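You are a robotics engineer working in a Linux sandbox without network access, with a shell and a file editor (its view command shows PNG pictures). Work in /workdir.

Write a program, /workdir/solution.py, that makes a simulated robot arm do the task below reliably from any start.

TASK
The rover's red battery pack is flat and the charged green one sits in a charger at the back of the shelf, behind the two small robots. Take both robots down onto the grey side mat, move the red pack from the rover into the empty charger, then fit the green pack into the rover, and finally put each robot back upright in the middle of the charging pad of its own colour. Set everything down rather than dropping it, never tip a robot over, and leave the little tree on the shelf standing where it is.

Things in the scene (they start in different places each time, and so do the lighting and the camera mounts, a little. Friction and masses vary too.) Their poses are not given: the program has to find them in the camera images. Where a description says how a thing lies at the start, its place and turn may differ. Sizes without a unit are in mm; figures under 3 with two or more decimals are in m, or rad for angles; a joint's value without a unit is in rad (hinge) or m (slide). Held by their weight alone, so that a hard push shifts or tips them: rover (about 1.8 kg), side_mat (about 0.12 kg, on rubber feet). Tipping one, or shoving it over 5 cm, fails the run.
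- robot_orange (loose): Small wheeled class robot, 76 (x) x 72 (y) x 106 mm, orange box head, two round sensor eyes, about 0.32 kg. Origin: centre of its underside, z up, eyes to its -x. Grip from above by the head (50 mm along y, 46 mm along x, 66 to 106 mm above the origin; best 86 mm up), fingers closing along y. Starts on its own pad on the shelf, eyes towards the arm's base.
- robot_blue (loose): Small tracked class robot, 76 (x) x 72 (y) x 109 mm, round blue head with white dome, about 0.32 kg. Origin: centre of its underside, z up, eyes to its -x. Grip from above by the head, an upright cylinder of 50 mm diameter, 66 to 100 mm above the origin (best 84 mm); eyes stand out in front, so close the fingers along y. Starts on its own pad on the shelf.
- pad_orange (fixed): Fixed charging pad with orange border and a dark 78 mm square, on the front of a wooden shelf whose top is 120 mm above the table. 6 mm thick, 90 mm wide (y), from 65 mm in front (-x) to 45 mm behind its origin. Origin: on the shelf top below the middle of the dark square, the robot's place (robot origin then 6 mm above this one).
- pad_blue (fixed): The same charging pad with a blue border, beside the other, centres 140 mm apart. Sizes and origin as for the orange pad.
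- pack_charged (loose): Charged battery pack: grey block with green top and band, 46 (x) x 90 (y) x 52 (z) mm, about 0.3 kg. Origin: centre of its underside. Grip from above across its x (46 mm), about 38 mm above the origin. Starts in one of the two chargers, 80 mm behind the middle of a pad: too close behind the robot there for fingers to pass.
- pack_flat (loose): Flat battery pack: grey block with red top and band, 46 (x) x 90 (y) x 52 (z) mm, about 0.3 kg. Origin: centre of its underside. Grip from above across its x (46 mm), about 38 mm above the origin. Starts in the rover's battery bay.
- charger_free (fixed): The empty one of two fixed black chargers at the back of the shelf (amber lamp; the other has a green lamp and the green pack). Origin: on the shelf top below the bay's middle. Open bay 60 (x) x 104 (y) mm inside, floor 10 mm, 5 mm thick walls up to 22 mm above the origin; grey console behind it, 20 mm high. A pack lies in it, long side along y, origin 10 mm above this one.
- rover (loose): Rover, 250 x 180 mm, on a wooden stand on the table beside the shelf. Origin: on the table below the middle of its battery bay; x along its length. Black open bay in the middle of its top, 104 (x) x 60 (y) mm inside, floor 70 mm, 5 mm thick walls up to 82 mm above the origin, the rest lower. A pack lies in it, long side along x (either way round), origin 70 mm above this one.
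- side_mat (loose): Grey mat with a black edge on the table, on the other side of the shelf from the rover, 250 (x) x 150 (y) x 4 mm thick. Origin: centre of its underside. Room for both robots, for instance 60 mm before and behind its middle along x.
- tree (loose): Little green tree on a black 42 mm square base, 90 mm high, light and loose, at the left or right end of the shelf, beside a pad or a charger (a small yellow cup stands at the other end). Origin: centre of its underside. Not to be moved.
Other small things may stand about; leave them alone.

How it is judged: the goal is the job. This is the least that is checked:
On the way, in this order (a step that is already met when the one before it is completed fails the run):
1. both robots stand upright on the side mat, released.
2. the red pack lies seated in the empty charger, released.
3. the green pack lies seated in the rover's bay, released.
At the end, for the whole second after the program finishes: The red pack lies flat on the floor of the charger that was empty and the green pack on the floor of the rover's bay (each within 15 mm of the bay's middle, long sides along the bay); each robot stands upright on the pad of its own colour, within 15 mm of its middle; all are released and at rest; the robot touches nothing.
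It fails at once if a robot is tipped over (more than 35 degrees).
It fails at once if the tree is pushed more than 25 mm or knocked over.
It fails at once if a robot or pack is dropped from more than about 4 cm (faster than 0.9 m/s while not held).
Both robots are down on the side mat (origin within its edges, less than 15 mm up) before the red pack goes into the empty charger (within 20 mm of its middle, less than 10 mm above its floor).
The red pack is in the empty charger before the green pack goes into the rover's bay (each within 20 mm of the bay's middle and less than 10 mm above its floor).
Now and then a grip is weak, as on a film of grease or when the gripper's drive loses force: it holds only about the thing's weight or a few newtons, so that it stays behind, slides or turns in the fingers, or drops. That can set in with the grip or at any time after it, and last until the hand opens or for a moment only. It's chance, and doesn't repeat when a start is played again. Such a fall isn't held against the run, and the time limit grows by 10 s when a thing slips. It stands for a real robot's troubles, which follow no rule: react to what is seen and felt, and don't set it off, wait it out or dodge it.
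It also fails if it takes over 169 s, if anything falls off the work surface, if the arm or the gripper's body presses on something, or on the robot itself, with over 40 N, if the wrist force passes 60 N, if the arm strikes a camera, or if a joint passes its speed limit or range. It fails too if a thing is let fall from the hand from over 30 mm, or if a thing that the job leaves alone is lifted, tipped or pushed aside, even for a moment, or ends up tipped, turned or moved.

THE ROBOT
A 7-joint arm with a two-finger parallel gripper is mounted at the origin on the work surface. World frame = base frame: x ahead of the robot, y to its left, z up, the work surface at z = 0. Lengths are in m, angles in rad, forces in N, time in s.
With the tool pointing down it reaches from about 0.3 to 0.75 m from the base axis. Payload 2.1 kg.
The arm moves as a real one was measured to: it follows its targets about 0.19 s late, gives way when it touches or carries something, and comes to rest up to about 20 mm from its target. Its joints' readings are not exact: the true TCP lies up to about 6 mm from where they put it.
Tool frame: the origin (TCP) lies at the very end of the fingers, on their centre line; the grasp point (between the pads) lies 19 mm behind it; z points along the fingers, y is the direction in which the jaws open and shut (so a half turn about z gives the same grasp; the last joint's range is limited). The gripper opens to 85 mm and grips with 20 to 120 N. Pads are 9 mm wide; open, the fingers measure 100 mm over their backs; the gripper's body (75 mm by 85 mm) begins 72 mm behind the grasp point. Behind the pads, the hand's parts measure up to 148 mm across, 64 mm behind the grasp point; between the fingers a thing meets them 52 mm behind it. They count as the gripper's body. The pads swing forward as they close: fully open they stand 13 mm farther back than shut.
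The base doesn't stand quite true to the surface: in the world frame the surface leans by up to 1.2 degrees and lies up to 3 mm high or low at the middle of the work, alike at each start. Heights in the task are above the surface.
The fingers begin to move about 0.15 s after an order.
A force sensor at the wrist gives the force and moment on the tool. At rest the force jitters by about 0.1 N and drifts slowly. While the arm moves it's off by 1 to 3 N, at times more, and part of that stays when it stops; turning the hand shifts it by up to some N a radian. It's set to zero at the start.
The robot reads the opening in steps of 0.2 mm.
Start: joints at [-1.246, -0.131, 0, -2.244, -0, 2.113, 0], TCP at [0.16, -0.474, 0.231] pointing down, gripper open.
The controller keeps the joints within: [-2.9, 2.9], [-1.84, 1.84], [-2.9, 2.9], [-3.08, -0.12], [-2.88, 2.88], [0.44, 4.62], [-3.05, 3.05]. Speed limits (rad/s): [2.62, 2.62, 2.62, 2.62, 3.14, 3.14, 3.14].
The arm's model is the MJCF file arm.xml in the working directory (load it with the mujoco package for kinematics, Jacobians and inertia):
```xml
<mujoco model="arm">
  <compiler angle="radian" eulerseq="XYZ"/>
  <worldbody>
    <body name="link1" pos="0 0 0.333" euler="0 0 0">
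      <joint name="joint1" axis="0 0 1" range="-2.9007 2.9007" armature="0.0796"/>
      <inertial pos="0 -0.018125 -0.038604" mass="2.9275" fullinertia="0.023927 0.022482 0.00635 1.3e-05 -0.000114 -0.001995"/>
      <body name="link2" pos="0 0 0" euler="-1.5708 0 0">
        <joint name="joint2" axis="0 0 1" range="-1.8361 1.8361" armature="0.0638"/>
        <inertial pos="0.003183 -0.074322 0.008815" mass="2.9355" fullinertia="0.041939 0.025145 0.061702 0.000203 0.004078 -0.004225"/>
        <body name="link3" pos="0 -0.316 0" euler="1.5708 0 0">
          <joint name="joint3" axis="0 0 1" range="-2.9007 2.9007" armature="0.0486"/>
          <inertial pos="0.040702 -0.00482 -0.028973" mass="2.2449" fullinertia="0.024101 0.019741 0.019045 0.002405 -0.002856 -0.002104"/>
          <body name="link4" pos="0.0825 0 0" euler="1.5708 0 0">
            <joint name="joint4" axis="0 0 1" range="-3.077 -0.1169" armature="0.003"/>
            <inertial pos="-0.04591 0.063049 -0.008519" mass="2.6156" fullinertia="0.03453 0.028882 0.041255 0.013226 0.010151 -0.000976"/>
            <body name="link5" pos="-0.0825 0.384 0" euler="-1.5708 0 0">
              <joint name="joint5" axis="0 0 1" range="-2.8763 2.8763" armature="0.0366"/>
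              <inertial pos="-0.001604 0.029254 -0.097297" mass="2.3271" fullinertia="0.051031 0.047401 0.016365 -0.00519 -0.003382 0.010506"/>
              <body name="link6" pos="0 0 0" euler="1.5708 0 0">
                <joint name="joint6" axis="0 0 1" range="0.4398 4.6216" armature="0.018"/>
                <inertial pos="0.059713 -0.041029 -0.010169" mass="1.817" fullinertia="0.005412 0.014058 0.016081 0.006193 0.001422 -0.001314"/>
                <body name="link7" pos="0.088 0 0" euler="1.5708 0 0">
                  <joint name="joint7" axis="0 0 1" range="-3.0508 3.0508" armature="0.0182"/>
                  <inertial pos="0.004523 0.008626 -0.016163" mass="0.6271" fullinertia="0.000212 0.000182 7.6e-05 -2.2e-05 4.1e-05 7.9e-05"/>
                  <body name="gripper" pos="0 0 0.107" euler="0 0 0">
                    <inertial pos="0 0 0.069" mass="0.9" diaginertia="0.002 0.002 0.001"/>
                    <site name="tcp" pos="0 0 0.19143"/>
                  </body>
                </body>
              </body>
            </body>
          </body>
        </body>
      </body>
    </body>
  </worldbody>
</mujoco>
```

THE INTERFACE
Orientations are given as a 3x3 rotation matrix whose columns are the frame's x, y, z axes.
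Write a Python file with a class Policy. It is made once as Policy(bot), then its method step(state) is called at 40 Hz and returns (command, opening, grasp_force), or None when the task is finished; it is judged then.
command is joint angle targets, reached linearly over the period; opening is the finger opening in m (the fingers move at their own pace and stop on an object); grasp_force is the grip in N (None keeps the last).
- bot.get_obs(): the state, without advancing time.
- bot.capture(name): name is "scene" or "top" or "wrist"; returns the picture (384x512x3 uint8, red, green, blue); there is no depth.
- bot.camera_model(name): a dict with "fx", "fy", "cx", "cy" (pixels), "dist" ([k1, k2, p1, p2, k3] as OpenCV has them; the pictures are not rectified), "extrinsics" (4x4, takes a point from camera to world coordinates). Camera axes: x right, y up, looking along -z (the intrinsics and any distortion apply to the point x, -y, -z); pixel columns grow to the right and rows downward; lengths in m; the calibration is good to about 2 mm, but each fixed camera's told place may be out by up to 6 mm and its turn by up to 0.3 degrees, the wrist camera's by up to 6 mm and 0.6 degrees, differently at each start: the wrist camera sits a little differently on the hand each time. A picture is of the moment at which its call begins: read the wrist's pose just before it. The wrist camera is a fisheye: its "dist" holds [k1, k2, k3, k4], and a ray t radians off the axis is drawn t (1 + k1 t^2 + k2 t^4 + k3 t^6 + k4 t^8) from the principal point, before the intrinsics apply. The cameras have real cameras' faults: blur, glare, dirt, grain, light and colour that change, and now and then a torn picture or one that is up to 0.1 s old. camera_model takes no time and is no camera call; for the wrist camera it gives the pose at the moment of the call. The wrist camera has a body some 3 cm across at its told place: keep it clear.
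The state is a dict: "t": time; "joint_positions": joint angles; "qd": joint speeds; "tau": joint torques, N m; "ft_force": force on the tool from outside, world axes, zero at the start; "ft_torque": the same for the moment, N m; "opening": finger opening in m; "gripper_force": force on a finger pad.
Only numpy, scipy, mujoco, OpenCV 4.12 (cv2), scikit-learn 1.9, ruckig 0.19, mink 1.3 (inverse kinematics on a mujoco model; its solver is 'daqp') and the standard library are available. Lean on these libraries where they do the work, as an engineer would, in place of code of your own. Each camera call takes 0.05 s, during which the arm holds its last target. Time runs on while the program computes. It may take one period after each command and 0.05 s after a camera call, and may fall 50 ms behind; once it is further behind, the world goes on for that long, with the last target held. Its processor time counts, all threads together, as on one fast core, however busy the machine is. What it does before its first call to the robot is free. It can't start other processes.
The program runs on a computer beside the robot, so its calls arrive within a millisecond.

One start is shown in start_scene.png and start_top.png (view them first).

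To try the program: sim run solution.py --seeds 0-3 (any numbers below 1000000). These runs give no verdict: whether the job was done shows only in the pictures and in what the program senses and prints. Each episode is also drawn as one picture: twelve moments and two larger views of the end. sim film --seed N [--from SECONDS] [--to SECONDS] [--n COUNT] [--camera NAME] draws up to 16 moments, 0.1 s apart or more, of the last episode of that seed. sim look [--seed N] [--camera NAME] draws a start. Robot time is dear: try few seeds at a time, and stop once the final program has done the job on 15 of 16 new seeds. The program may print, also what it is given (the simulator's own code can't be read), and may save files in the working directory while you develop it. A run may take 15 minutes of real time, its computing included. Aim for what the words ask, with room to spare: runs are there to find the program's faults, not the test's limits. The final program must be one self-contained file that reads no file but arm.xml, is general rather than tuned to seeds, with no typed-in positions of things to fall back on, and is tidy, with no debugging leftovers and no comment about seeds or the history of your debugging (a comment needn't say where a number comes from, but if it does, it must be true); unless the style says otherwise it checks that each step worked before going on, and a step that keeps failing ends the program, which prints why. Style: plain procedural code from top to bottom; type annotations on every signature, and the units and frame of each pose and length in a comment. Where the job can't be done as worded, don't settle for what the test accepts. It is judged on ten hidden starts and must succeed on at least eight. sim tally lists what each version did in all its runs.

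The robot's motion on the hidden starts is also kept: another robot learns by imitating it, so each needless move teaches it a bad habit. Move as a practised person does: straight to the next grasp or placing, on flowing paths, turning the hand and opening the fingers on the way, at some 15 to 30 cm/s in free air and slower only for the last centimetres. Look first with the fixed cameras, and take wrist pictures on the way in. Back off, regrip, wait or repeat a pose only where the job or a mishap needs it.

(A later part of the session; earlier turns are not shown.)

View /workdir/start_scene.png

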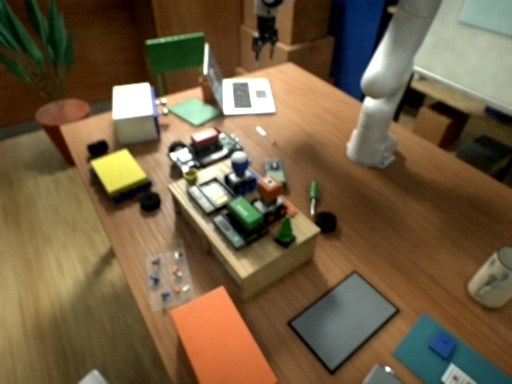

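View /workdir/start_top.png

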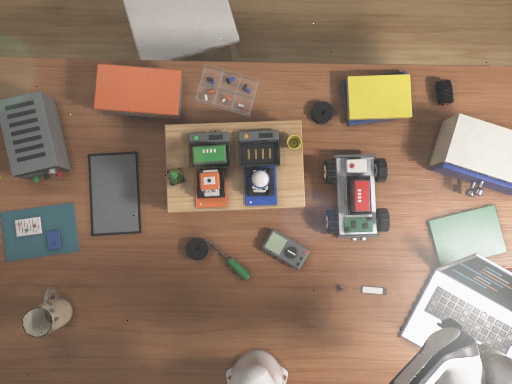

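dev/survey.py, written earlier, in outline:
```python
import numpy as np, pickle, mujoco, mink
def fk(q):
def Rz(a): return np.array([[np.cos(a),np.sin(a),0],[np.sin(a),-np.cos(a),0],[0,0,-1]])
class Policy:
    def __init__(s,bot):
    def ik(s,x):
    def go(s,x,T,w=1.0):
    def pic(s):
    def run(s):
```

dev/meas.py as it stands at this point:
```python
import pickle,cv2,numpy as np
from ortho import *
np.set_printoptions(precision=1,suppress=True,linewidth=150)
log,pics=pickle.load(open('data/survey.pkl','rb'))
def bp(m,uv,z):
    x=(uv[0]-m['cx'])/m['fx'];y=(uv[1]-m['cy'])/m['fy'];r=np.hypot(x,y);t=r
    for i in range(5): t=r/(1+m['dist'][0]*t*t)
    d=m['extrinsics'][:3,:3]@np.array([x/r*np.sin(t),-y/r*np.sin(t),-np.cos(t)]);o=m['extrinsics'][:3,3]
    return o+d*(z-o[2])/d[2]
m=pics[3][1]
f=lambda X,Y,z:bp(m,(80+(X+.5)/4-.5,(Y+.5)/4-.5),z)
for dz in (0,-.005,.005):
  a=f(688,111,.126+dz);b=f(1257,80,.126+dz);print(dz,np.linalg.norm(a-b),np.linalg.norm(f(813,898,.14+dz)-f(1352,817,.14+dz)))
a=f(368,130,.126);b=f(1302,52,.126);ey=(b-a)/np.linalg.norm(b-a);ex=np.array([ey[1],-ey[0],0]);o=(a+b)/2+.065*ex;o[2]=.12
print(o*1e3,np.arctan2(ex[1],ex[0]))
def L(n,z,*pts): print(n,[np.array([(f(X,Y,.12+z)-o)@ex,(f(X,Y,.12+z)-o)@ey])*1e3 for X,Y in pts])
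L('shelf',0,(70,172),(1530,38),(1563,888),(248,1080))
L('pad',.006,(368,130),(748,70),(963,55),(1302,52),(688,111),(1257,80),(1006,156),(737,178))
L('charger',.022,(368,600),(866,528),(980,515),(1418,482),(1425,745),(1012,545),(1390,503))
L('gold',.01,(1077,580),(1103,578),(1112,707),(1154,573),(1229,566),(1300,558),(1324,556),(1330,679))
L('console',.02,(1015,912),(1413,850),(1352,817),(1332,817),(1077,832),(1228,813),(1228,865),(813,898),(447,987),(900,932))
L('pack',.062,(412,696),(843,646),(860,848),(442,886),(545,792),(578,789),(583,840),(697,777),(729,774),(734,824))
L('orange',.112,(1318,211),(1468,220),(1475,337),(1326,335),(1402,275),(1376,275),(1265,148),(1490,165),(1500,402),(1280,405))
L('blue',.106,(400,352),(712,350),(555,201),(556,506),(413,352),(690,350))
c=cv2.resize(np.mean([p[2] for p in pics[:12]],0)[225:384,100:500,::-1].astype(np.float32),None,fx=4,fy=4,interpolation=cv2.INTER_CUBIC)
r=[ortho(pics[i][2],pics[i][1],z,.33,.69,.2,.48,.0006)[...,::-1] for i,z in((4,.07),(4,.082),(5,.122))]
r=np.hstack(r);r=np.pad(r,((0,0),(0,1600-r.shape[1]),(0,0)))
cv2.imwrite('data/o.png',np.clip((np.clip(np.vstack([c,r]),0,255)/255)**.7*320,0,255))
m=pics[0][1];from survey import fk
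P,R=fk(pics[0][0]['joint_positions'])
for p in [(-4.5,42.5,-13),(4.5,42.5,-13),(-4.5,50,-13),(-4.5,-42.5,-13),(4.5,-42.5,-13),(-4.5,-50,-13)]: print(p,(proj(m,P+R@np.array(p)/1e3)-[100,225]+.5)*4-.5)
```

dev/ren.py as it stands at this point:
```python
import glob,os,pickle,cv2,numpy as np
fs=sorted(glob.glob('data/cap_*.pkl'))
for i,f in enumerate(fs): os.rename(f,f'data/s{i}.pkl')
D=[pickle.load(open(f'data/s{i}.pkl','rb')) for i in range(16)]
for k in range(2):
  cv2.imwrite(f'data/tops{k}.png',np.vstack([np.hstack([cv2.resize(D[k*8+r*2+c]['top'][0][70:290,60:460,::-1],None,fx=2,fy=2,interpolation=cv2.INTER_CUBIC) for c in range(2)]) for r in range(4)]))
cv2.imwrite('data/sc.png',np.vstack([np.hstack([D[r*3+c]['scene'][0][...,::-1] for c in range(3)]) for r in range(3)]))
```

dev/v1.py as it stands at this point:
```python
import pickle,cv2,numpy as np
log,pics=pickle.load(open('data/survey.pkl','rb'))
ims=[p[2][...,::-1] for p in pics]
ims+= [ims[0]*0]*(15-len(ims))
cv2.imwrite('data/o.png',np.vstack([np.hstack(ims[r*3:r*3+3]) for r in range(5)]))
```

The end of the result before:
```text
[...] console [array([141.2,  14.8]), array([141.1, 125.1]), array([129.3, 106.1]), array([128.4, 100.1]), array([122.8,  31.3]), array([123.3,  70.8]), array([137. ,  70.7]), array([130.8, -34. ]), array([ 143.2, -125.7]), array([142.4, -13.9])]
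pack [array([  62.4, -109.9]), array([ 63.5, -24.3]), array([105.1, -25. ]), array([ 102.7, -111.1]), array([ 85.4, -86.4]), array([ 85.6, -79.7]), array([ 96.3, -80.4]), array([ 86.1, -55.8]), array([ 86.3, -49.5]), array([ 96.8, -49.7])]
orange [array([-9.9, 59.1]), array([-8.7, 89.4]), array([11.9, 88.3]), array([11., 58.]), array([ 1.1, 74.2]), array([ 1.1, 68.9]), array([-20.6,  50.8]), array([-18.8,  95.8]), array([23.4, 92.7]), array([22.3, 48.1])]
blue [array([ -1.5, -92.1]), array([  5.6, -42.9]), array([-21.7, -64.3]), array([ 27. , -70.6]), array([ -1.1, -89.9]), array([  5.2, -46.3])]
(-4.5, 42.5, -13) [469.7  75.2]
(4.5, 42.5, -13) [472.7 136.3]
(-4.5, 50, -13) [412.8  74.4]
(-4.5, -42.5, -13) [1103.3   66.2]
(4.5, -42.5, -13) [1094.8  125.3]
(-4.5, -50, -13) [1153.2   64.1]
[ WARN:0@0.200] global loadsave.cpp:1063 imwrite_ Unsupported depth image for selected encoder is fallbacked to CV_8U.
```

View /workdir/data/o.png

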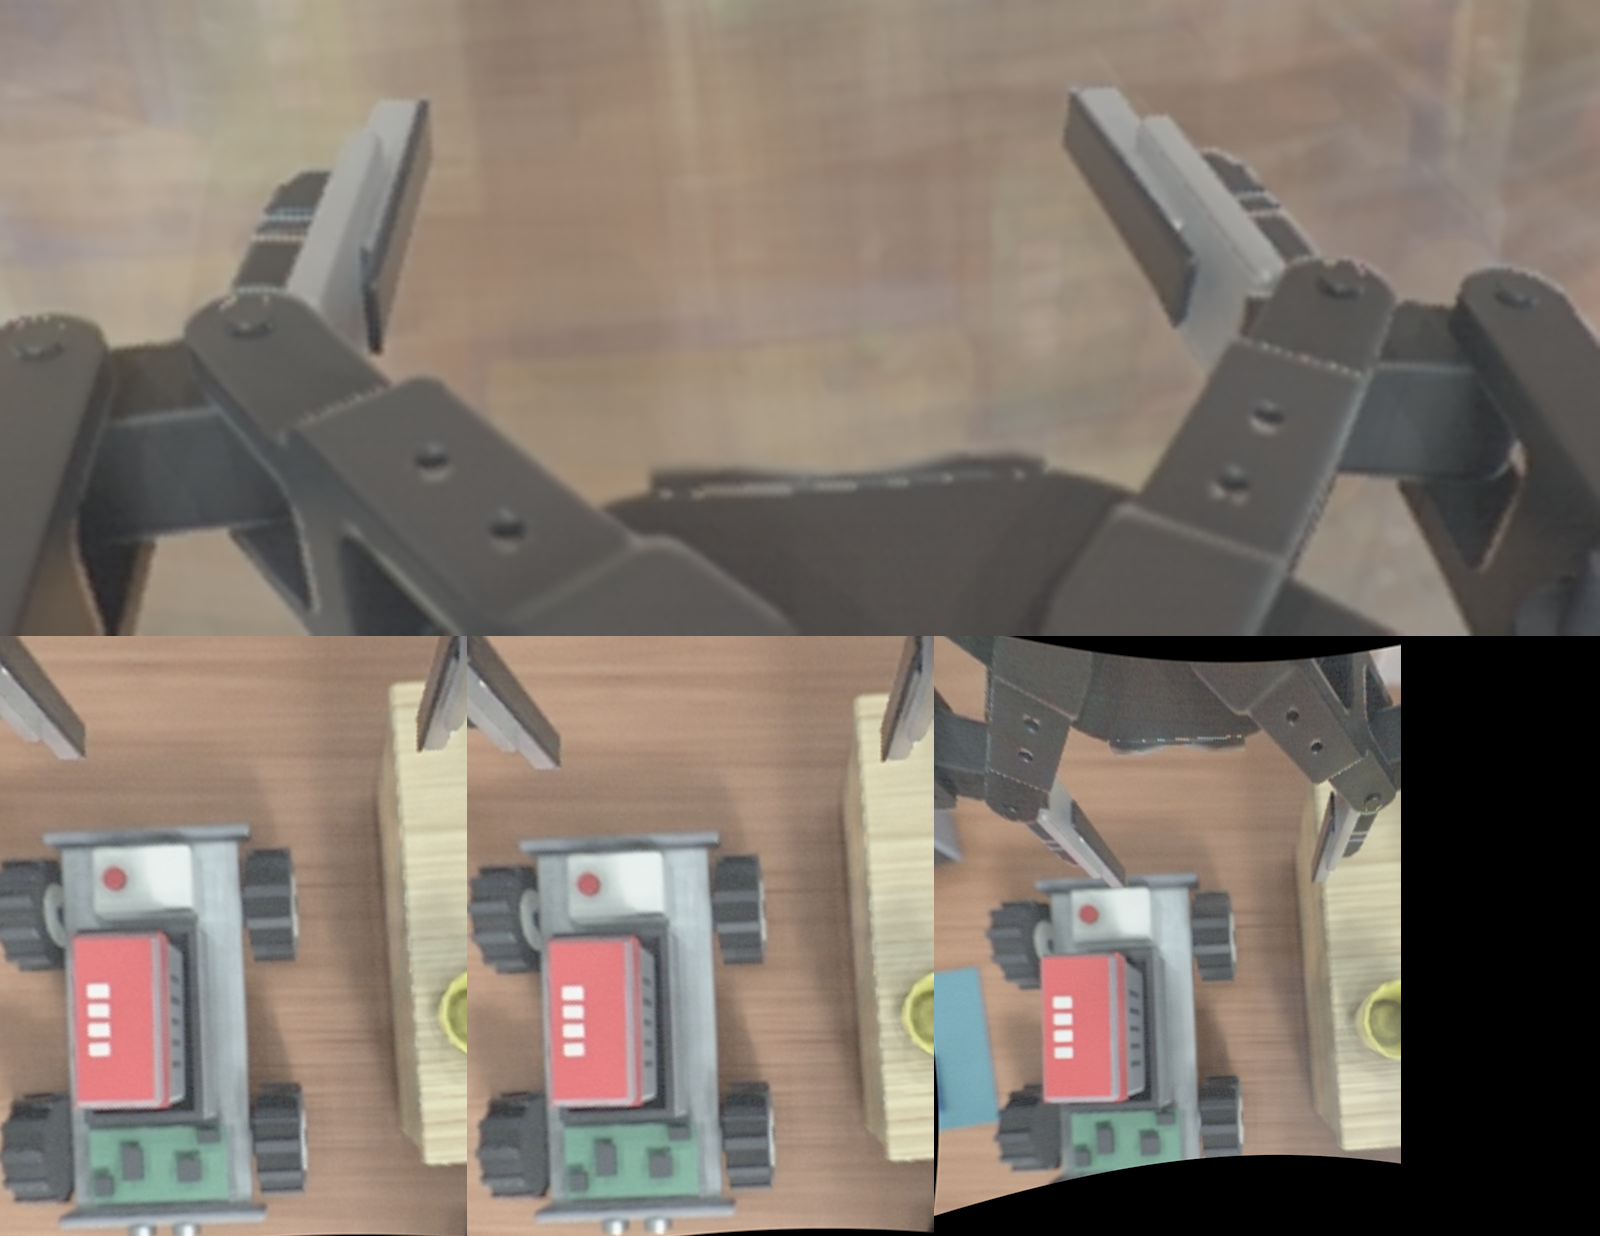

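```bash
cd /workdir; cat >> dev/ident.py <<'E'
def res2(p): return (ctrl(p)+p[19:26]-(tau-G))[:, [0,1,2,3,5,6]].ravel()
r=least_squares(res2,np.r_[.07,40,30,50,25,35,25,10,4,6,5,5,3,2,1,400,15,37,2,np.zeros(7)],loss='soft_l1',f_scale=.05);p=r.x
print('delay',p[0],'Kq',p[1:8],'Dq',p[8:15],'kx',p[15:19],'off',p[19:26],np.std(r.fun.reshape(-1,6),0))
E
python dev/ident.py
cat > dev/meas2.py <<'E'
exec(open('dev/meas.py').read().split("m=pics[3][1]")[0])
from survey import fk
from scipy.optimize import least_squares
m=dict(pics[0][1]);P,R=fk(pics[0][0]['joint_positions']);T=np.eye(4);T[:3,:3]=R;T[:3,3]=P;E0=np.linalg.inv(T)@m['extrinsics']
px=lambda a:(np.array(a,float)+.5)/4-.5+[100,225]
pts=np.array([(-4.5,42.5,-13),(4.5,42.5,-13),(-4.5,-42.5,-13),(4.5,-42.5,-13)])/1e3;uv=px([(429,100),(433,154),(1071,90),(1063,146)])
def cam(d):
    E=E0.copy();E[:3,3]+=d[:3];E[:3,:3]=cv2.Rodrigues(d[3:])[0]@E[:3,:3];return dict(m,extrinsics=E)
r=least_squares(lambda d:np.r_[(proj(cam(d),pts)-uv).ravel()/.4,d[:3]/.003,d[3:]/.005],np.zeros(6));print(r.x*1e3,r.fun)
mm=cam(r.x)
def bx(a,X):
    o=mm['extrinsics'][:3,3];p=bp(mm,px(a),0);return (o+(p-o)*(X/1e3-o[0])/(p[0]-o[0]))*1e3
for n,X,A in [('tip outer',-4.5,[(380,101),(1116,89)]),('pad near base',-4.5,[(367,290),(1192,262)]),('pad far base',4.5,[(380,352),(1180,325)]),('step',-6,[(362,128),(1168,117),(290,280),(1280,268)]),
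  *[('pin',X,[(252,326),(1340,286),(38,346),(1515,293)]) for X in(-12,-14,-16)],('knuckle top',-14,[(250,288),(1340,260),(185,335),(1395,300),(310,305),(1283,278),(388,385),(1250,335),(40,314),(1505,268),(105,350),(1457,300)]),
  *[('link',X,[(437,378),(1232,340),(630,535),(1135,497)]) for X in (-16,-18,-20)]]:
    print(n,[bx(a,X) for a in A])
E
python dev/meas2.py
```

```text
q noise [0.    0.001 0.    0.001 0.    0.003 0.   ] dt [0.025 0.075]
delay 0.07059569669084316 Kq [40.539 29.105 49.989 23.602 35.    24.353  7.842] Dq [5.499 6.803 5.081 5.395 3.    2.361 0.893] kx [387.813  15.306  34.834   1.983] fr [ 0.935  1.157  0.755  0.934 97.383  0.693  0.493] b [-0.512 -1.929  0.353  1.049 31.354 -0.11   0.021] 0.10235573932142658 [410 491  33 510   0 387 494]
delay 0.07085730938009581 Kq [24.343 28.704 58.687 27.492 33.851 22.389  6.097] Dq [ 3.658  6.489  0.298  6.149 94.062  1.887  0.65 ] kx [396.276  19.374  37.004   2.564] off [ 0.254  0.454  0.248  0.01  -6.918 -0.02  -0.025] [0.16  0.15  0.128 0.066 0.024 0.021]
[-2.1 -4.8  2.1  1.8  0.1 -0.4] [ 0.2 -2.2  0.2  2.1 -0.1 -1.  -0.3  1.  -0.7 -1.6  0.7  0.4  0.  -0.1]
tip outer [array([ -4.5,  48.8, -14.6]), array([ -4.5, -48.8, -13.8])]
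pad near base [array([ -4.5,  43. , -58.2]), array([ -4.5, -42.6, -57.2])]
pad far base [array([  4.5,  42.7, -56.6]), array([  4.5, -43.4, -56.2])]
step [array([ -6. ,  49.1, -25.3]), array([ -6. , -51.6, -25.8]), array([ -6. ,  50.5, -59.3]), array([ -6. , -50.7, -62.2])]
pin [array([-12. ,  49.7, -75.8]), array([-12. , -49.9, -75.2]), array([-12. ,  68. , -81.6]), array([-12. , -68.1, -80.8])]
pin [array([-14. ,  48.7, -78.6]), array([-14. , -47.9, -77.9]), array([-14. ,  66.5, -84.1]), array([-14. , -65.6, -83.4])]
pin [array([-16. ,  47.8, -81.3]), array([-16. , -45.9, -80.7]), array([-16. ,  65. , -86.7]), array([-16. , -63.1, -86. ])]
knuckle top [array([-14. ,  50.3, -72.8]), array([-14. , -50.1, -73.7]), array([-14. ,  54.2, -80.6]), array([-14. , -52.3, -81.4]), array([-14. ,  44.4, -74.9]), array([-14. , -42.8, -75.5]), array([-14. ,  35.9, -85.7]), array([-14. , -35.7, -83.6]), array([-14. ,  68.2, -79.5]), array([-14. , -67.2, -79.1]), array([-14. ,  60.4, -83.7]), array([-14. , -58.7, -82.9])]
link [array([-16. ,  31.7, -87.1]), array([-16. , -32.2, -86.6]), array([ -16. ,   17.2, -104.2]), array([ -16. ,  -17.7, -103.7])]
link [array([-18. ,  31.3, -89.7]), array([-18. , -30.7, -89.1]), array([ -18. ,   17.2, -106.2]), array([ -18. ,  -16.5, -105.8])]
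link [array([-20. ,  30.9, -92.2]), array([-20. , -29.1, -91.7]), array([ -20. ,   17.2, -108.3]), array([ -20. ,  -15.4, -107.8])]
```

```bash
cd /workdir; cat > dev/vis.py <<'E'
"""Swap the rover's battery pack.

Units are m, rad, s and N unless a comment says otherwise. A pose is a 4x4 matrix that takes
points from the named thing's frame to the world frame (the arm's base), unless a comment names
another frame. A hand pose is (x, y, z, yaw) of the TCP in the world frame, fingers pointing down.
"""
from collections import deque
from collections.abc import Callable, Generator
from dataclasses import dataclass, field
from typing import Any

import cv2
import mink
import mujoco
import numpy as np
import ruckig
from scipy.spatial.transform import Rotation

cv2.setNumThreads(1)

Array = np.ndarray
Command = tuple[Array, float, float]  # joint targets (rad), finger opening (m), grip (N)
Steps = Generator[Command, None, Any]  # a piece of the job: yields one command per period
MM = 0.001


class JobFailed(Exception):
    """A step could not be done; the message says why."""


# ---------------------------------------------------------------- geometry

def make_pose(x: float, y: float, z: float, yaw: float = 0.0) -> Array:
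    """An upright pose at (x, y, z) m, turned by yaw rad, in the frame of the numbers given."""
    c, s = np.cos(yaw), np.sin(yaw)
    return np.array([[c, -s, 0, x], [s, c, 0, y], [0, 0, 1, z], [0, 0, 0, 1.0]])


def tool_pose(hand: Array) -> Array:
    """The tool frame's pose for a hand pose."""
    return make_pose(*hand) @ np.diag([1.0, -1.0, -1.0, 1.0])


def yaw_of(pose: Array) -> float:
    """Heading (rad) of the pose's x axis."""
    return float(np.arctan2(pose[1, 0], pose[0, 0]))


def tilt_of(pose: Array) -> float:
    """Angle (rad) between the pose's z axis and that of the frame it is given in."""
    return float(np.arccos(np.clip(pose[2, 2], -1, 1)))


def nearest_turn(yaw: float, near: float, period: float) -> float:
    """The angle closest to near that equals yaw up to whole periods (all rad)."""
    return yaw + period * round((near - yaw) / period)


def transform(pose: Array, points: Array) -> Array:
    """Points (m) taken from the pose's own frame to the frame it is given in."""
    return points @ pose[:3, :3].T + pose[:3, 3]


def nudge(pose: Array, step: Array) -> Array:
    """The pose shifted by step[:3] m and turned in place by step[3:] rad, along world axes."""
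    moved = pose.copy()
    moved[:3, 3] += step[:3]
    moved[:3, :3] = Rotation.from_rotvec(step[3:]).as_matrix() @ pose[:3, :3]
    return moved


# ---------------------------------------------------------------- what things look like
# A thing is recognised by its edges: one row per sample, in the thing's own frame. The columns
# are the point (m), the edge's direction (inside to the left, seen from above), the colour that
# the inside has more of than the outside, and the height (m) of the wall below the edge.
# The builders take mm. Sizes that the task does not give were measured in wrist pictures.

POINT, ALONG, COLOUR, WALL = slice(0, 3), slice(3, 6), slice(6, 9), 9
LIGHT = np.array([0.33, 0.34, 0.33])  # colours are weights on red, green, blue
DARK = -LIGHT
RED = np.array([0.7, -1.0, 0.3])
GREEN = np.array([-0.6, 1.0, -0.4])
BLUE = np.array([-0.6, -0.2, 0.8])
ORANGE = np.array([0.8, -0.4, -0.4])
GOLD = np.array([0.7, 0.3, -0.5])


def line(start: tuple, end: tuple, colour: Array, wall: float = 0.0, gap: float = 7.0) -> Array:
    """Edge samples about gap apart from start to end (mm, thing's frame)."""
    a, b = np.array(start, float), np.array(end, float)
    length = np.linalg.norm(b - a)
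    count = max(1, round(length / gap))
    return np.array([[*(a + (b - a) * (i + 1) / (count + 1)) * MM, *(b - a) / length, *colour,
                      wall * MM] for i in range(count)])


def rectangle(x: tuple, y: tuple, z: float, colour: Array, wall: float = 0.0, gap: float = 7.0,
              sides: str = "frbl") -> Array:
    """The front (-x), right (-y), back and left edges of a level rectangle (mm, thing's frame)."""
    corners = [(x[0], y[1], z), (x[0], y[0], z), (x[1], y[0], z), (x[1], y[1], z)]
    return np.vstack([line(corners[i], corners[(i + 1) % 4], colour, wall, gap)
                      for i, side in enumerate("frbl") if side in sides])


def circle(x: float, y: float, z: float, radius: float, colour: Array, count: int) -> Array:
    """The rim of a level disc (mm, thing's frame)."""
    return np.array([[(x + radius * np.cos(a)) * MM, (y + radius * np.sin(a)) * MM, z * MM,
                      -np.sin(a), np.cos(a), 0, *colour, 0]
                     for a in np.linspace(0, 2 * np.pi, count, endpoint=False)])


def pack_edges(colour: Array) -> Array:
    """A pack's coloured top and its four white bars. Here its x axis runs along its length."""
    bars = [rectangle((x - 3.5, x + 3.5), (2.5, 13.5), 52, -colour) for x in (-15, -5, 5, 15)]
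    return np.vstack([rectangle((-43, 43), (-21, 21), 52, colour, gap=4), *bars])


def orange_robot_edges() -> Array:
    """The orange head, with the white plate and the black button on top of it."""
    return np.vstack([rectangle((-11, 11), (-15, 15), 106.5, -ORANGE, gap=3),
                      rectangle((-22.5, 22.5), (-24.5, 24.5), 103, ORANGE, wall=35, gap=6),
                      circle(0, 0, 109, 5, DARK, 10)])


def blue_robot_edges() -> Array:
    """The white dome, the blue rim around it and the white body below."""
    return np.vstack([circle(0, 0, 100.5, 22.5, LIGHT, 32), circle(0, 0, 100, 25, BLUE, 16)])


def shelf_edges(orange_side: int, free_side: int) -> Array:
    """The shelf with its pads and chargers; a side is +1 for left (+y) and -1 for right.

    The shelf's origin is on its top, midway between the pads; x points to the chargers.
    """
    edges = [rectangle((-75, 175), (-195, 195), 0, LIGHT, gap=30)]
    for side in (1, -1):
        y = 70 * side
        colour = ORANGE if side == orange_side else BLUE
        edges += [rectangle((-65, 45), (y - 45, y + 45), 6, colour, 6, 10, "frl"),
                  rectangle((-39, 39), (y - 39, y + 39), 6, -colour, 0, 14, "frl"),
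                  circle(-57, y + 30, 6.5, 3.5, LIGHT, 4),
                  rectangle((45, 115), (y - 57, y + 57), 22, DARK, 22, 10, "rl"),
                  rectangle((115, 143), (y - 56, y + 56), 20, -GOLD, 20, 12, "rbl"),
                  rectangle((123, 137), (y - 39, y + 1), 20, DARK, gap=12),
                  circle(130, y + 36, 21, 6, GOLD if side == free_side else GREEN, 6)]
        edges += [rectangle((64, 96), (y + bar - 3.5, y + bar + 3.5), 10.5, GOLD, gap=11)
                  for bar in (-30, -10, 10, 30)]
    return np.vstack(edges)


def rover_edges() -> Array:
    """The rover's bay, its circuit board and its white box with the red button."""
    return np.vstack([rectangle((-57, 57), (-35, 35), 82, DARK, 18),
                      rectangle((-105, -60), (-40, 40), 66, GREEN, sides="frl"),
                      rectangle((63, 103), (-28, 28), 78, LIGHT, sides="frl"),
                      circle(85, 15, 80, 7, RED, 8)])


def mat_edges() -> Array:
    """The mat against the table, and its grey field against its black border."""
    return np.vstack([rectangle((-125, 125), (-75, 75), 4, -GOLD, gap=16),
                      rectangle((-119, 119), (-69, 69), 4, LIGHT, gap=16)])


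def finger_edges() -> Array:
    """The outline of the open fingers as the wrist camera sees it (tool frame, any colour)."""
    edges = []
    for s in (1, -1):
        cap = [(-13, s * (y + 5.7 * np.sin(a)), z + 5.7 * np.cos(a))
               for y, z in ((49.3, -77.2), (67.3, -83.0)) for a in np.linspace(-1.2, 1.2, 7)]
        runs = [((-4, s * 42.7, -14), (-4, s * 48.8, -14), 1),
                ((4, s * 42.7, -14), (4, s * 42.7, -56), 3),
                ((-4, s * 48.8, -14), (-4, s * 48.8, -24), 3),
                ((-13, s * 44.2, -73.8), (-13, s * 36.2, -83.2), 3),
                ((-16.5, s * 31.7, -87.5), (-16.5, s * 17.2, -104.5), 3),
                *[(cap[i], cap[i + 1], 3) for i in range(13) if i != 6]]
        edges += [line(start, end, LIGHT, gap=gap) for start, end, gap in runs]
    return np.vstack(edges)


@dataclass(eq=False)
class Thing:
    """Something in the scene, and where it is believed to be."""
    name: str
    edges: Array
    solids: Array  # boxes that hide what is behind them: (low, high) corners, m, own frame
    pose: Array = field(default_factory=lambda: np.eye(4))
    support: "Thing | None" = None  # what it stands on, if that is known
    grip_height: float = 0.0  # m above its origin; the jaws close along its y axis
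    grip_width: float = 0.0  # m
    height: float = 0.0  # m, from its underside to its top
    symmetry: float = 2 * np.pi  # rad; a turn about z after which it fits its place again


def boxes(*corners: tuple) -> Array:
    """Boxes (m) from rows of (x0, y0, z0, x1, y1, z1) in mm, all in a thing's own frame."""
    return np.array(corners, float).reshape(-1, 2, 3) * MM


def make_robot(name: str, edges: Array, grip_height: float) -> Thing:
    """A small robot, gripped by the head grip_height m above its underside."""
    solids = boxes((-38, -36, 0, 38, 36, 45), (-30, -26, 45, 26, 26, 107))
    return Thing(name, edges, solids, grip_height=grip_height, grip_width=0.050, height=0.109)


def make_pack(name: str, colour: Array) -> Thing:
    """A battery pack with a top of that colour."""
    return Thing(name, pack_edges(colour), boxes((-46, -24, 0, 46, 24, 52)), grip_height=0.038,
                 grip_width=0.046, height=0.052, symmetry=np.pi)


# ---------------------------------------------------------------- finding things in pictures

Solid = tuple[Array, Array]  # a pose, and boxes (m) in that pose's frame
LOWEST_FREE_ROW = 325  # the wrist picture shows only the gripper's body below this pixel row
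FAINT_EDGE = 1.5  # grey levels per pixel; a slope below this counts for little


@dataclass
class View:
    """A picture, ready for fitting."""
    image: Array  # smoothed, red, green, blue
    slopes: Array  # per pixel: the slopes of red, green, blue along the row, then down the column
    lens: dict[str, Any]
    camera: Array  # the camera's pose
    rows: int  # pixel rows that show the scene


def make_view(picture: Array, lens: dict[str, Any], camera: Array, rows: int = 384,
              blur: float = 0.8) -> View:
    """Smooth a picture by blur pixels and take its slopes; camera is the camera's pose."""
    image = cv2.GaussianBlur(picture.astype(np.float32), (0, 0), blur)
    slopes = cv2.merge([cv2.Sobel(image, cv2.CV_32F, dx, 1 - dx, scale=1 / 8) for dx in (1, 0)])
    return View(image, slopes, lens, camera, rows)


def project(view: View, points: Array) -> Array:
    """Pixel (column, row) of world points (m), for an array of any shape."""
    local = ((points - view.camera[:3, 3]) @ view.camera[:3, :3]).astype(np.float32)
    depth = np.maximum(-local[..., 2], 0.01)
    x, y = local[..., 0] / depth, -local[..., 1] / depth
    radius = np.sqrt(x * x + y * y) + 1e-9
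    k = [float(value) for value in view.lens["dist"]]
    if len(k) == 4:
        angle = np.arctan(radius)
        a2 = angle * angle
        scale = angle / radius * (1 + a2 * (k[0] + a2 * (k[1] + a2 * (k[2] + a2 * k[3]))))
        x, y = x * scale, y * scale
    else:
        r2 = radius * radius
        scale = 1 + r2 * (k[0] + r2 * (k[1] + r2 * k[4]))
        x, y = (x * scale + 2 * k[2] * x * y + k[3] * (r2 + 2 * x * x),
                y * scale + 2 * k[3] * x * y + k[2] * (r2 + 2 * y * y))
    lens = view.lens
    return np.stack([lens["fx"] * x + lens["cx"], lens["fy"] * y + lens["cy"]], -1).astype("f")


def sample(image: Array, pixels: Array) -> Array:
    """The image's values at a two-dimensional array of pixels; zero outside the picture."""
    return cv2.remap(image, pixels.astype(np.float32), None, cv2.INTER_LINEAR)


def inward_normals(view: View, points: Array, along: Array) -> Array:
    """Unit vectors in the picture, across edges at world points (m) and towards their inside."""
    step = project(view, points + along * MM) - project(view, points - along * MM)
    step /= np.linalg.norm(step, axis=-1, keepdims=True) + 1e-9
    return np.stack([step[..., 1], -step[..., 0]], -1)


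def visible_edges(view: View, edges: Array, pose: Array, solids: list[Solid]) -> Array:
    """The edges that the camera can see; one whose wall faces the camera moves to its foot."""
    edges = edges.copy()
    eye = transform(np.linalg.inv(pose), view.camera[:3, 3])
    outward = np.cross(edges[:, ALONG], [0, 0, 1])
    edges[:, 2] -= edges[:, WALL] * (np.sum(outward * (eye - edges[:, POINT]), 1) > 0)
    points = transform(pose, edges[:, POINT])
    pixels = project(view, points)
    seen = np.all((pixels > 4) & (pixels < [view.image.shape[1] - 5, view.rows - 5]), 1)
    for frame, corners in solids:
        inverse = np.linalg.inv(frame)
        start = transform(inverse, points)
        ray = transform(inverse, view.camera[:3, 3]) - start + 1e-9
        cuts = (corners[:, :, None] - start) / ray
        enter, leave = cuts.min(1).max(-1), cuts.max(1).min(-1)
        seen &= ~np.any((enter < leave) & (leave > 0.01), 0)
    return edges[seen]


def agreement(view: View, edges: Array, poses: Array) -> Array:
    """For each pose, how well (up to 1) the picture's slopes agree with the edges."""
    turns = poses[:, :3, :3].transpose(0, 2, 1)
    points = edges[:, POINT] @ turns + poses[:, None, :3, 3]
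    normals = inward_normals(view, points, edges[:, ALONG] @ turns)
    slopes = sample(view.slopes, project(view, points)).reshape(*points.shape[:2], 2, 3)
    slopes = np.einsum("pnac,nc->pna", slopes, edges[:, COLOUR].astype(np.float32))
    size = np.hypot(slopes[..., 0], slopes[..., 1]) + FAINT_EDGE
    return np.mean(np.sum(slopes * normals, -1) / size, 1)


def pose_grid(pose: Array, reach: tuple, step: float, turns: Array) -> Array:
    """Copies of a pose shifted by up to reach (m, world x and y) and turned by turns (rad)."""
    x, y = (step * np.arange(-round(r / step), round(r / step) + 1) for r in reach)
    x, y, turn = (grid.ravel() for grid in np.meshgrid(x, y, np.arange(len(turns))))
    poses = np.tile(pose, (len(x), 1, 1))
    poses[:, :3, :3] = np.array([make_pose(0, 0, 0, t)[:3, :3] @ pose[:3, :3] for t in turns])[turn]
    poses[:, 0, 3] += x
    poses[:, 1, 3] += y
    return poses


def edge_offsets(view: View, pixels: Array, normals: Array, colours: Array,
                 reach: float) -> tuple[Array, Array]:
    """How far (pixels) along its normal each edge is found within reach, and its weight."""
    offsets = np.arange(-reach - 0.75, reach + 0.76, 0.5)
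    profile = sample(view.image, pixels[:, None] + offsets[:, None] * normals[:, None])
    slope = 2 * np.diff(np.einsum("nsc,nc->ns", profile, colours), axis=1)
    middles = offsets[1:-2] + 0.25
    inner = slope[:, 1:-1]
    peaks = (inner >= slope[:, :-2]) & (inner >= slope[:, 2:]) & (inner > 0)
    best = np.argmax(peaks * inner * np.exp(-0.5 * (middles / reach) ** 2), 1)
    rows = np.arange(len(best))
    before, top, after = (slope[rows, best + i] for i in range(3))
    shift = 0.25 * (after - before) / np.maximum(2 * top - before - after, 1e-6)
    weights = peaks[rows, best] * top ** 2 / (top ** 2 + (2 * FAINT_EDGE) ** 2)
    return middles[best] + np.clip(shift, -0.25, 0.25), weights


def refine(view: View, edges: Array, pose: Array, prior: Array, spread: Array) -> Array:
    """Fit the pose to the picture's edges by robust least squares.

    spread holds how far the truth may lie from the prior pose: three shifts (m) and three turns
    (rad) along world axes.
    """
    for reach in (4.0, 2.5, 2.0):
        points = transform(pose, edges[:, POINT])
        pixels = project(view, points)
        normals = inward_normals(view, points, edges[:, ALONG] @ pose[:3, :3].T)
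        offsets, weights = edge_offsets(view, pixels, normals, edges[:, COLOUR], reach)
        shifted = project(view, points + MM * np.eye(3)[:, None]) - pixels
        by_shift = np.sum(shifted * normals, -1).T / MM
        jacobian = np.hstack([by_shift, np.cross(points - pose[:3, 3], by_shift)])
        to_prior = np.r_[prior[:3, 3] - pose[:3, 3],
                         Rotation.from_matrix(prior[:3, :3] @ pose[:3, :3].T).as_rotvec()]
        step = np.zeros(6)
        for _ in range(4):
            trust = weights / (1 + ((offsets - jacobian @ step) / (0.3 * reach)) ** 2)
            step = np.linalg.solve(jacobian.T * trust @ jacobian + np.diag(spread ** -2),
                                   jacobian.T * trust @ offsets + to_prior / spread ** 2)
        pose = nudge(pose, step)
    return pose


def fit(view: View, edges: Array, prior: Array, spread: Array,
        solids: list[Solid]) -> tuple[Array, float]:
    """The pose near the prior one that fits the picture best, and its agreement."""
    edges = visible_edges(view, edges, prior, solids)
    if len(edges) < 15:
        return prior, 0.0
    pixel = (view.camera[2, 3] - transform(prior, edges[:, POINT])[:, 2].mean()) / view.lens["fx"]
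    step = max(1.5 * pixel, spread[0] / 3)
    turns = spread[5] * np.array([-1.2, 0, 1.2]) if spread[5] > 0.03 else np.zeros(1)
    poses = pose_grid(prior, (2.4 * spread[0], 2.4 * spread[1]), step, turns)
    start = poses[np.argmax(agreement(view, edges[::len(edges) // 70 + 1], poses))]
    pose = refine(view, edges, start, prior, spread)
    return pose, float(agreement(view, edges, pose[None])[0])


def search(view: View, edges: Array, poses: Array, spread: Array,
           solids: list[Solid]) -> tuple[Array, float]:
    """Fit from the most promising of many poses; returns the best fit and its agreement."""
    sparse = edges[::len(edges) // 45 + 1]
    scores = np.concatenate([agreement(view, sparse, chunk)
                             for chunk in np.array_split(poses, len(poses) // 2000 + 1)])
    fits = [fit(view, edges, poses[i], spread, solids) for i in np.argsort(-scores)[:6]]
    return max(fits, key=lambda found: found[1])


def most_coloured(view: View, poses: Array, height: float, colour: Array, count: int) -> Array:
    """The count poses whose point height m above the origin has the most of the colour."""
    pixels = project(view, poses[:, :3, 3] + [0, 0, height])
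    return poses[np.argsort(-(sample(view.image, pixels[None])[0] @ colour))[:count]]


def turned(poses: Array, turns: Array) -> Array:
    """Each of the poses turned about its own z axis by each of the turns (rad)."""
    return np.concatenate([poses @ make_pose(0, 0, 0, turn) for turn in turns])


# ---------------------------------------------------------------- the scene from above

SHELF_HEIGHT = 0.120  # m above the table
PAD_Y, PAD_TOP = 0.070, 0.006  # m, shelf frame
CHARGER_X, CHARGER_FLOOR = 0.080, 0.010  # m, shelf frame
ROVER_FLOOR = 0.070  # m, rover frame
MAT_SPOT_X, MAT_TOP = 0.060, 0.004  # m, mat frame
FROM_ABOVE = np.array([0.006, 0.006, 0.001, 0.003, 0.003, 0.06])  # spread: m, m, m, rad, rad, rad
GOOD_FIT = 0.35  # agreement from which a thing counts as seen


@dataclass
class Scene:
    """The things of the job. A side is +1 for the shelf's left (+y) and -1 for its right."""
    shelf: Thing
    rover: Thing
    mat: Thing
    orange: Thing
    blue: Thing
    red: Thing
    green: Thing
    orange_side: int
    free_side: int
    mat_side: int


def all_things(scene: Scene) -> list[Thing]:
    """Every thing of the job."""
    return [scene.shelf, scene.rover, scene.mat, scene.orange, scene.blue, scene.red, scene.green]


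def accept(thing: Thing, found: tuple[Array, float]) -> None:
    """Take a fitted pose as the thing's own, provided that the fit is good."""
    if found[1] < GOOD_FIT:
        raise JobFailed(f"cannot find the {thing.name} in the top picture")
    thing.pose = found[0]


def find_scene(view: View) -> Scene:
    """Find the packs by colour, the shelf and rover around them, then the robots and the mat."""
    red, green = make_pack("red pack", RED), make_pack("green pack", GREEN)
    for pack, colour, floor in ((red, RED, ROVER_FLOOR),
                                (green, GREEN, SHELF_HEIGHT + CHARGER_FLOOR)):
        reachable = pose_grid(make_pose(0.53, 0, floor), (0.27, 0.58), 0.005, np.zeros(1))
        poses = turned(most_coloured(view, reachable, pack.height, colour, 500),
                       np.radians(np.arange(0, 180, 7.5)))
        pose = search(view, pack.edges, poses, FROM_ABOVE, [])[0]
        accept(pack, search(view, pack.edges, turned(pose[None], [0, np.pi]), FROM_ABOVE, []))
    packs = [(pack.pose, pack.solids) for pack in (red, green)]

    behind = make_pose(*green.pose[:3, 3], nearest_turn(yaw_of(green.pose) + np.pi / 2, 0, np.pi))
    layouts = {(orange, free): fit(view, shelf_edges(orange, free),
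                                   behind @ make_pose(-CHARGER_X, free * PAD_Y, -CHARGER_FLOOR),
                                   FROM_ABOVE * [1, 1, 1, 1, 1, 0.6], packs)
               for orange in (1, -1) for free in (1, -1)}
    orange_side, free_side = max(layouts, key=lambda sides: layouts[sides][1])
    shelf = Thing("shelf", shelf_edges(orange_side, free_side),
                  boxes((-75, -195, -120, 175, 195, 0)))
    accept(shelf, layouts[orange_side, free_side])

    rover = Thing("rover", rover_edges(), boxes())
    poses = turned((red.pose @ make_pose(0, 0, -ROVER_FLOOR))[None], [0, np.pi])
    accept(rover, search(view, rover.edges, poses, FROM_ABOVE, packs))

    orange = make_robot("orange robot", orange_robot_edges(), 0.086)
    blue = make_robot("blue robot", blue_robot_edges(), 0.084)
    for robot, side in ((orange, orange_side), (blue, -orange_side)):
        on_pad = shelf.pose @ make_pose(0, side * PAD_Y, PAD_TOP)
        accept(robot, fit(view, robot.edges, on_pad, FROM_ABOVE, []))
    orange.support = blue.support = green.support = shelf
    red.support = rover

    mat = Thing("mat", mat_edges(), boxes())
    mat_side = -1 if transform(np.linalg.inv(shelf.pose), rover.pose[:3, 3])[1] > 0 else 1
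    beside = shelf.pose @ make_pose(0, mat_side * 0.38, -SHELF_HEIGHT)
    poses = pose_grid(beside, (0.15, 0.13), 0.007, np.radians(np.arange(-20, 21, 4)))
    accept(mat, search(view, mat.edges, poses, FROM_ABOVE, []))
    return Scene(shelf, rover, mat, orange, blue, red, green, orange_side, free_side, mat_side)

E
cat > dev/ttop.py <<'E'
import pickle,time,sys,glob
import vis as S
from vis import *
np.set_printoptions(precision=1,suppress=True,linewidth=170)
def draw(im,view,edges,pose,s,o,col=(0,255,255),solids=[]):
    e=visible_edges(view,edges,pose,solids)
    for p in project(view,transform(pose,e[:,POINT])): cv2.circle(im,tuple((((p-o+.5)*s-.5)*4).astype(int).tolist()),4,col,-1,cv2.LINE_AA,2)
if __name__=='__main__':
  acc=S.accept;Q=[]
  def a2(t,f): Q.append('%s %.2f'%(t.name[:3],f[1]));t.pose=f[0]
  S.accept=a2;out=[]
  for i in range(16):
    d=pickle.load(open(f'data/s{i}.pkl','rb'));t=time.process_time();Q.clear()
    v=make_view(np.median(d['top'],0),d['top_m'],d['top_m']['extrinsics'],blur=.6);sc=find_scene(v)
    rel=lambda a,b:np.r_[(np.linalg.inv(a.pose)@b.pose)[:2,3]*1e3,np.degrees(yaw_of(np.linalg.inv(a.pose)@b.pose))]
    print(i,'%.2fs'%(time.process_time()-t),*Q,rel(sc.shelf,sc.orange),rel(sc.shelf,sc.blue),rel(sc.shelf,sc.green),rel(sc.rover,sc.red),rel(sc.shelf,sc.mat))
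    im=cv2.resize(d['top'][0][110:290,70:430,::-1],None,fx=2.2,fy=2.2,interpolation=cv2.INTER_CUBIC)
    for th in all_things(sc): draw(im,v,th.edges,th.pose,2.2,[70,110])
    out.append(im)
  cv2.imwrite('data/o.png',np.vstack([np.hstack(out[r*2:r*2+2]) for r in (0,3,4,5)]))
E
python dev/ttop.py
```

```text
0 0.58s red 0.88 gre 0.88 she 0.93 rov 0.74 ora 0.93 blu 0.86 mat 0.95 [ 2.6 70.1 -2.7] [  4.3 -69.7   0. ] [ 83.  -68.9 -91.6] [ 4.8  0.5 -1.3] [ -50.9 -382.1    0.9]
1 0.61s red 0.87 gre 0.88 she 0.87 rov 0.77 ora 0.93 blu 0.81 mat 0.94 [  1.2 -65.3   0.6] [ 2.8 71.4 -0. ] [ 82.4  70.6 -90.3] [ 3.1 -1.4 -0.9] [  14.7 -349.9    3.1]
2 0.57s red 0.86 gre 0.88 she 0.87 rov 0.76 ora 0.93 blu 0.64 mat 0.94 [ 3.5 70.6 -1.9] [ -1.3 -71.9  -0. ] [ 83.2  71.6 -89.6] [-2.6  0.4 -0.5] [  13.7 -352.4    6.5]
3 0.60s red 0.86 gre 0.88 she 0.90 rov 0.75 ora 0.94 blu 0.91 mat 0.95 [ 3.5 68.3  2.8] [ -0.8 -67.6   0. ] [ 80.   67.7 -89. ] [ 4.7  1.5 -1. ] [ -34.7 -391.2    6.2]
4 0.59s red 0.87 gre 0.88 she 0.85 rov 0.79 ora 0.93 blu 0.81 mat 0.93 [ 2.  70.9 -2.7] [  2.8 -70.5  -0. ] [ 84.   68.1 -90.4] [2.6 2.8 0.9] [ -0.4 380.6  -1.9]
5 0.52s red 0.85 gre 0.88 she 0.90 rov 0.82 ora 0.87 blu 0.86 mat 0.94 [  1.6 -69.1  -0.2] [-0.  70.1 -0. ] [ 81.   68.4 -90.3] [-1.5 -1.5  3.2] [ -11.9 -371.6    2.1]
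6 0.56s red 0.88 gre 0.88 she 0.88 rov 0.58 ora 0.94 blu 0.79 mat 0.94 [ 1.9 68.  -2.1] [  1.4 -68.5   0. ] [ 83.8  70.1 -88. ] [ 3.5 -3.8 -0.9] [-23.2 360.9   5.4]
7 0.52s red 0.86 gre 0.89 she 0.91 rov 0.75 ora 0.94 blu 0.80 mat 0.95 [  1.5 -69.5   1.3] [ 1.2 70.3 -0. ] [ 77.8 -67.8 -90.3] [ 3.2 -0.3  0.7] [ -38.8 -383.5    4.5]
8 0.59s red 0.87 gre 0.86 she 0.83 rov 0.73 ora 0.93 blu 0.82 mat 0.92 [  0.2 -70.3  -0.2] [ 1.2 71.2  0. ] [ 79.   67.5 -90.6] [ 2.1  1.7 -0.9] [  2.3 352.   -4.5]
9 0.58s red 0.85 gre 0.90 she 0.92 rov 0.81 ora 0.91 blu 0.83 mat 0.96 [  4.6 -67.8   2. ] [-0.6 68.7 -0. ] [ 83.6 -71.8 -91.1] [ 2.  -0.3  1.8] [ -32.8 -359.6    3.8]
10 0.58s red 0.86 gre 0.88 she 0.92 rov 0.84 ora 0.93 blu 0.80 mat 0.95 [  0.5 -71.   -0.7] [ 2.6 67.  -0. ] [ 81.2  68.2 -91.5] [-0.1  2.   0.5] [ -38.1 -358.     2.7]
11 0.57s red 0.84 gre 0.89 she 0.89 rov 0.83 ora 0.80 blu 0.77 mat 0.95 [  2.2 -71.2   1.5] [-0.3 69.5 -0. ] [ 84.2 -69.9 -89.2] [ 2.5  0.6 -0.1] [   4.1 -362.7   10.2]
12 0.54s red 0.88 gre 0.89 she 0.92 rov 0.73 ora 0.94 blu 0.84 mat 0.94 [  3.6 -68.5  -0.6] [-0.6 72.7  0. ] [ 78.  -72.5 -91.5] [ 1.   1.  -0.2] [-42.7 330.7   8.5]
13 0.56s red 0.86 gre 0.88 she 0.89 rov 0.81 ora 0.94 blu 0.84 mat 0.94 [ 4.3 67.3  3.2] [ -1.2 -71.5  -0. ] [ 81.5  71.  -89.2] [0.9 2.7 1.2] [ -35.7 -396.5   -2.9]
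14 0.57s red 0.88 gre 0.89 she 0.84 rov 0.78 ora 0.94 blu 0.85 mat 0.93 [-0.7 67.8 -2.1] [ -0.7 -66.2   0. ] [ 83.1 -66.1 -89.3] [-2.2 -0.9  1.3] [-35.6 370.2  -1.2]
15 0.57s red 0.86 gre 0.89 she 0.88 rov 0.81 ora 0.94 blu 0.86 mat 0.94 [  3.3 -70.6  -1.9] [ 3.2 68.8 -0. ] [ 78.7 -70.7 -90.8] [-1.6 -0.5 -0.2] [ -20.2 -397.1    6. ]
```

View /workdir/data/o.png

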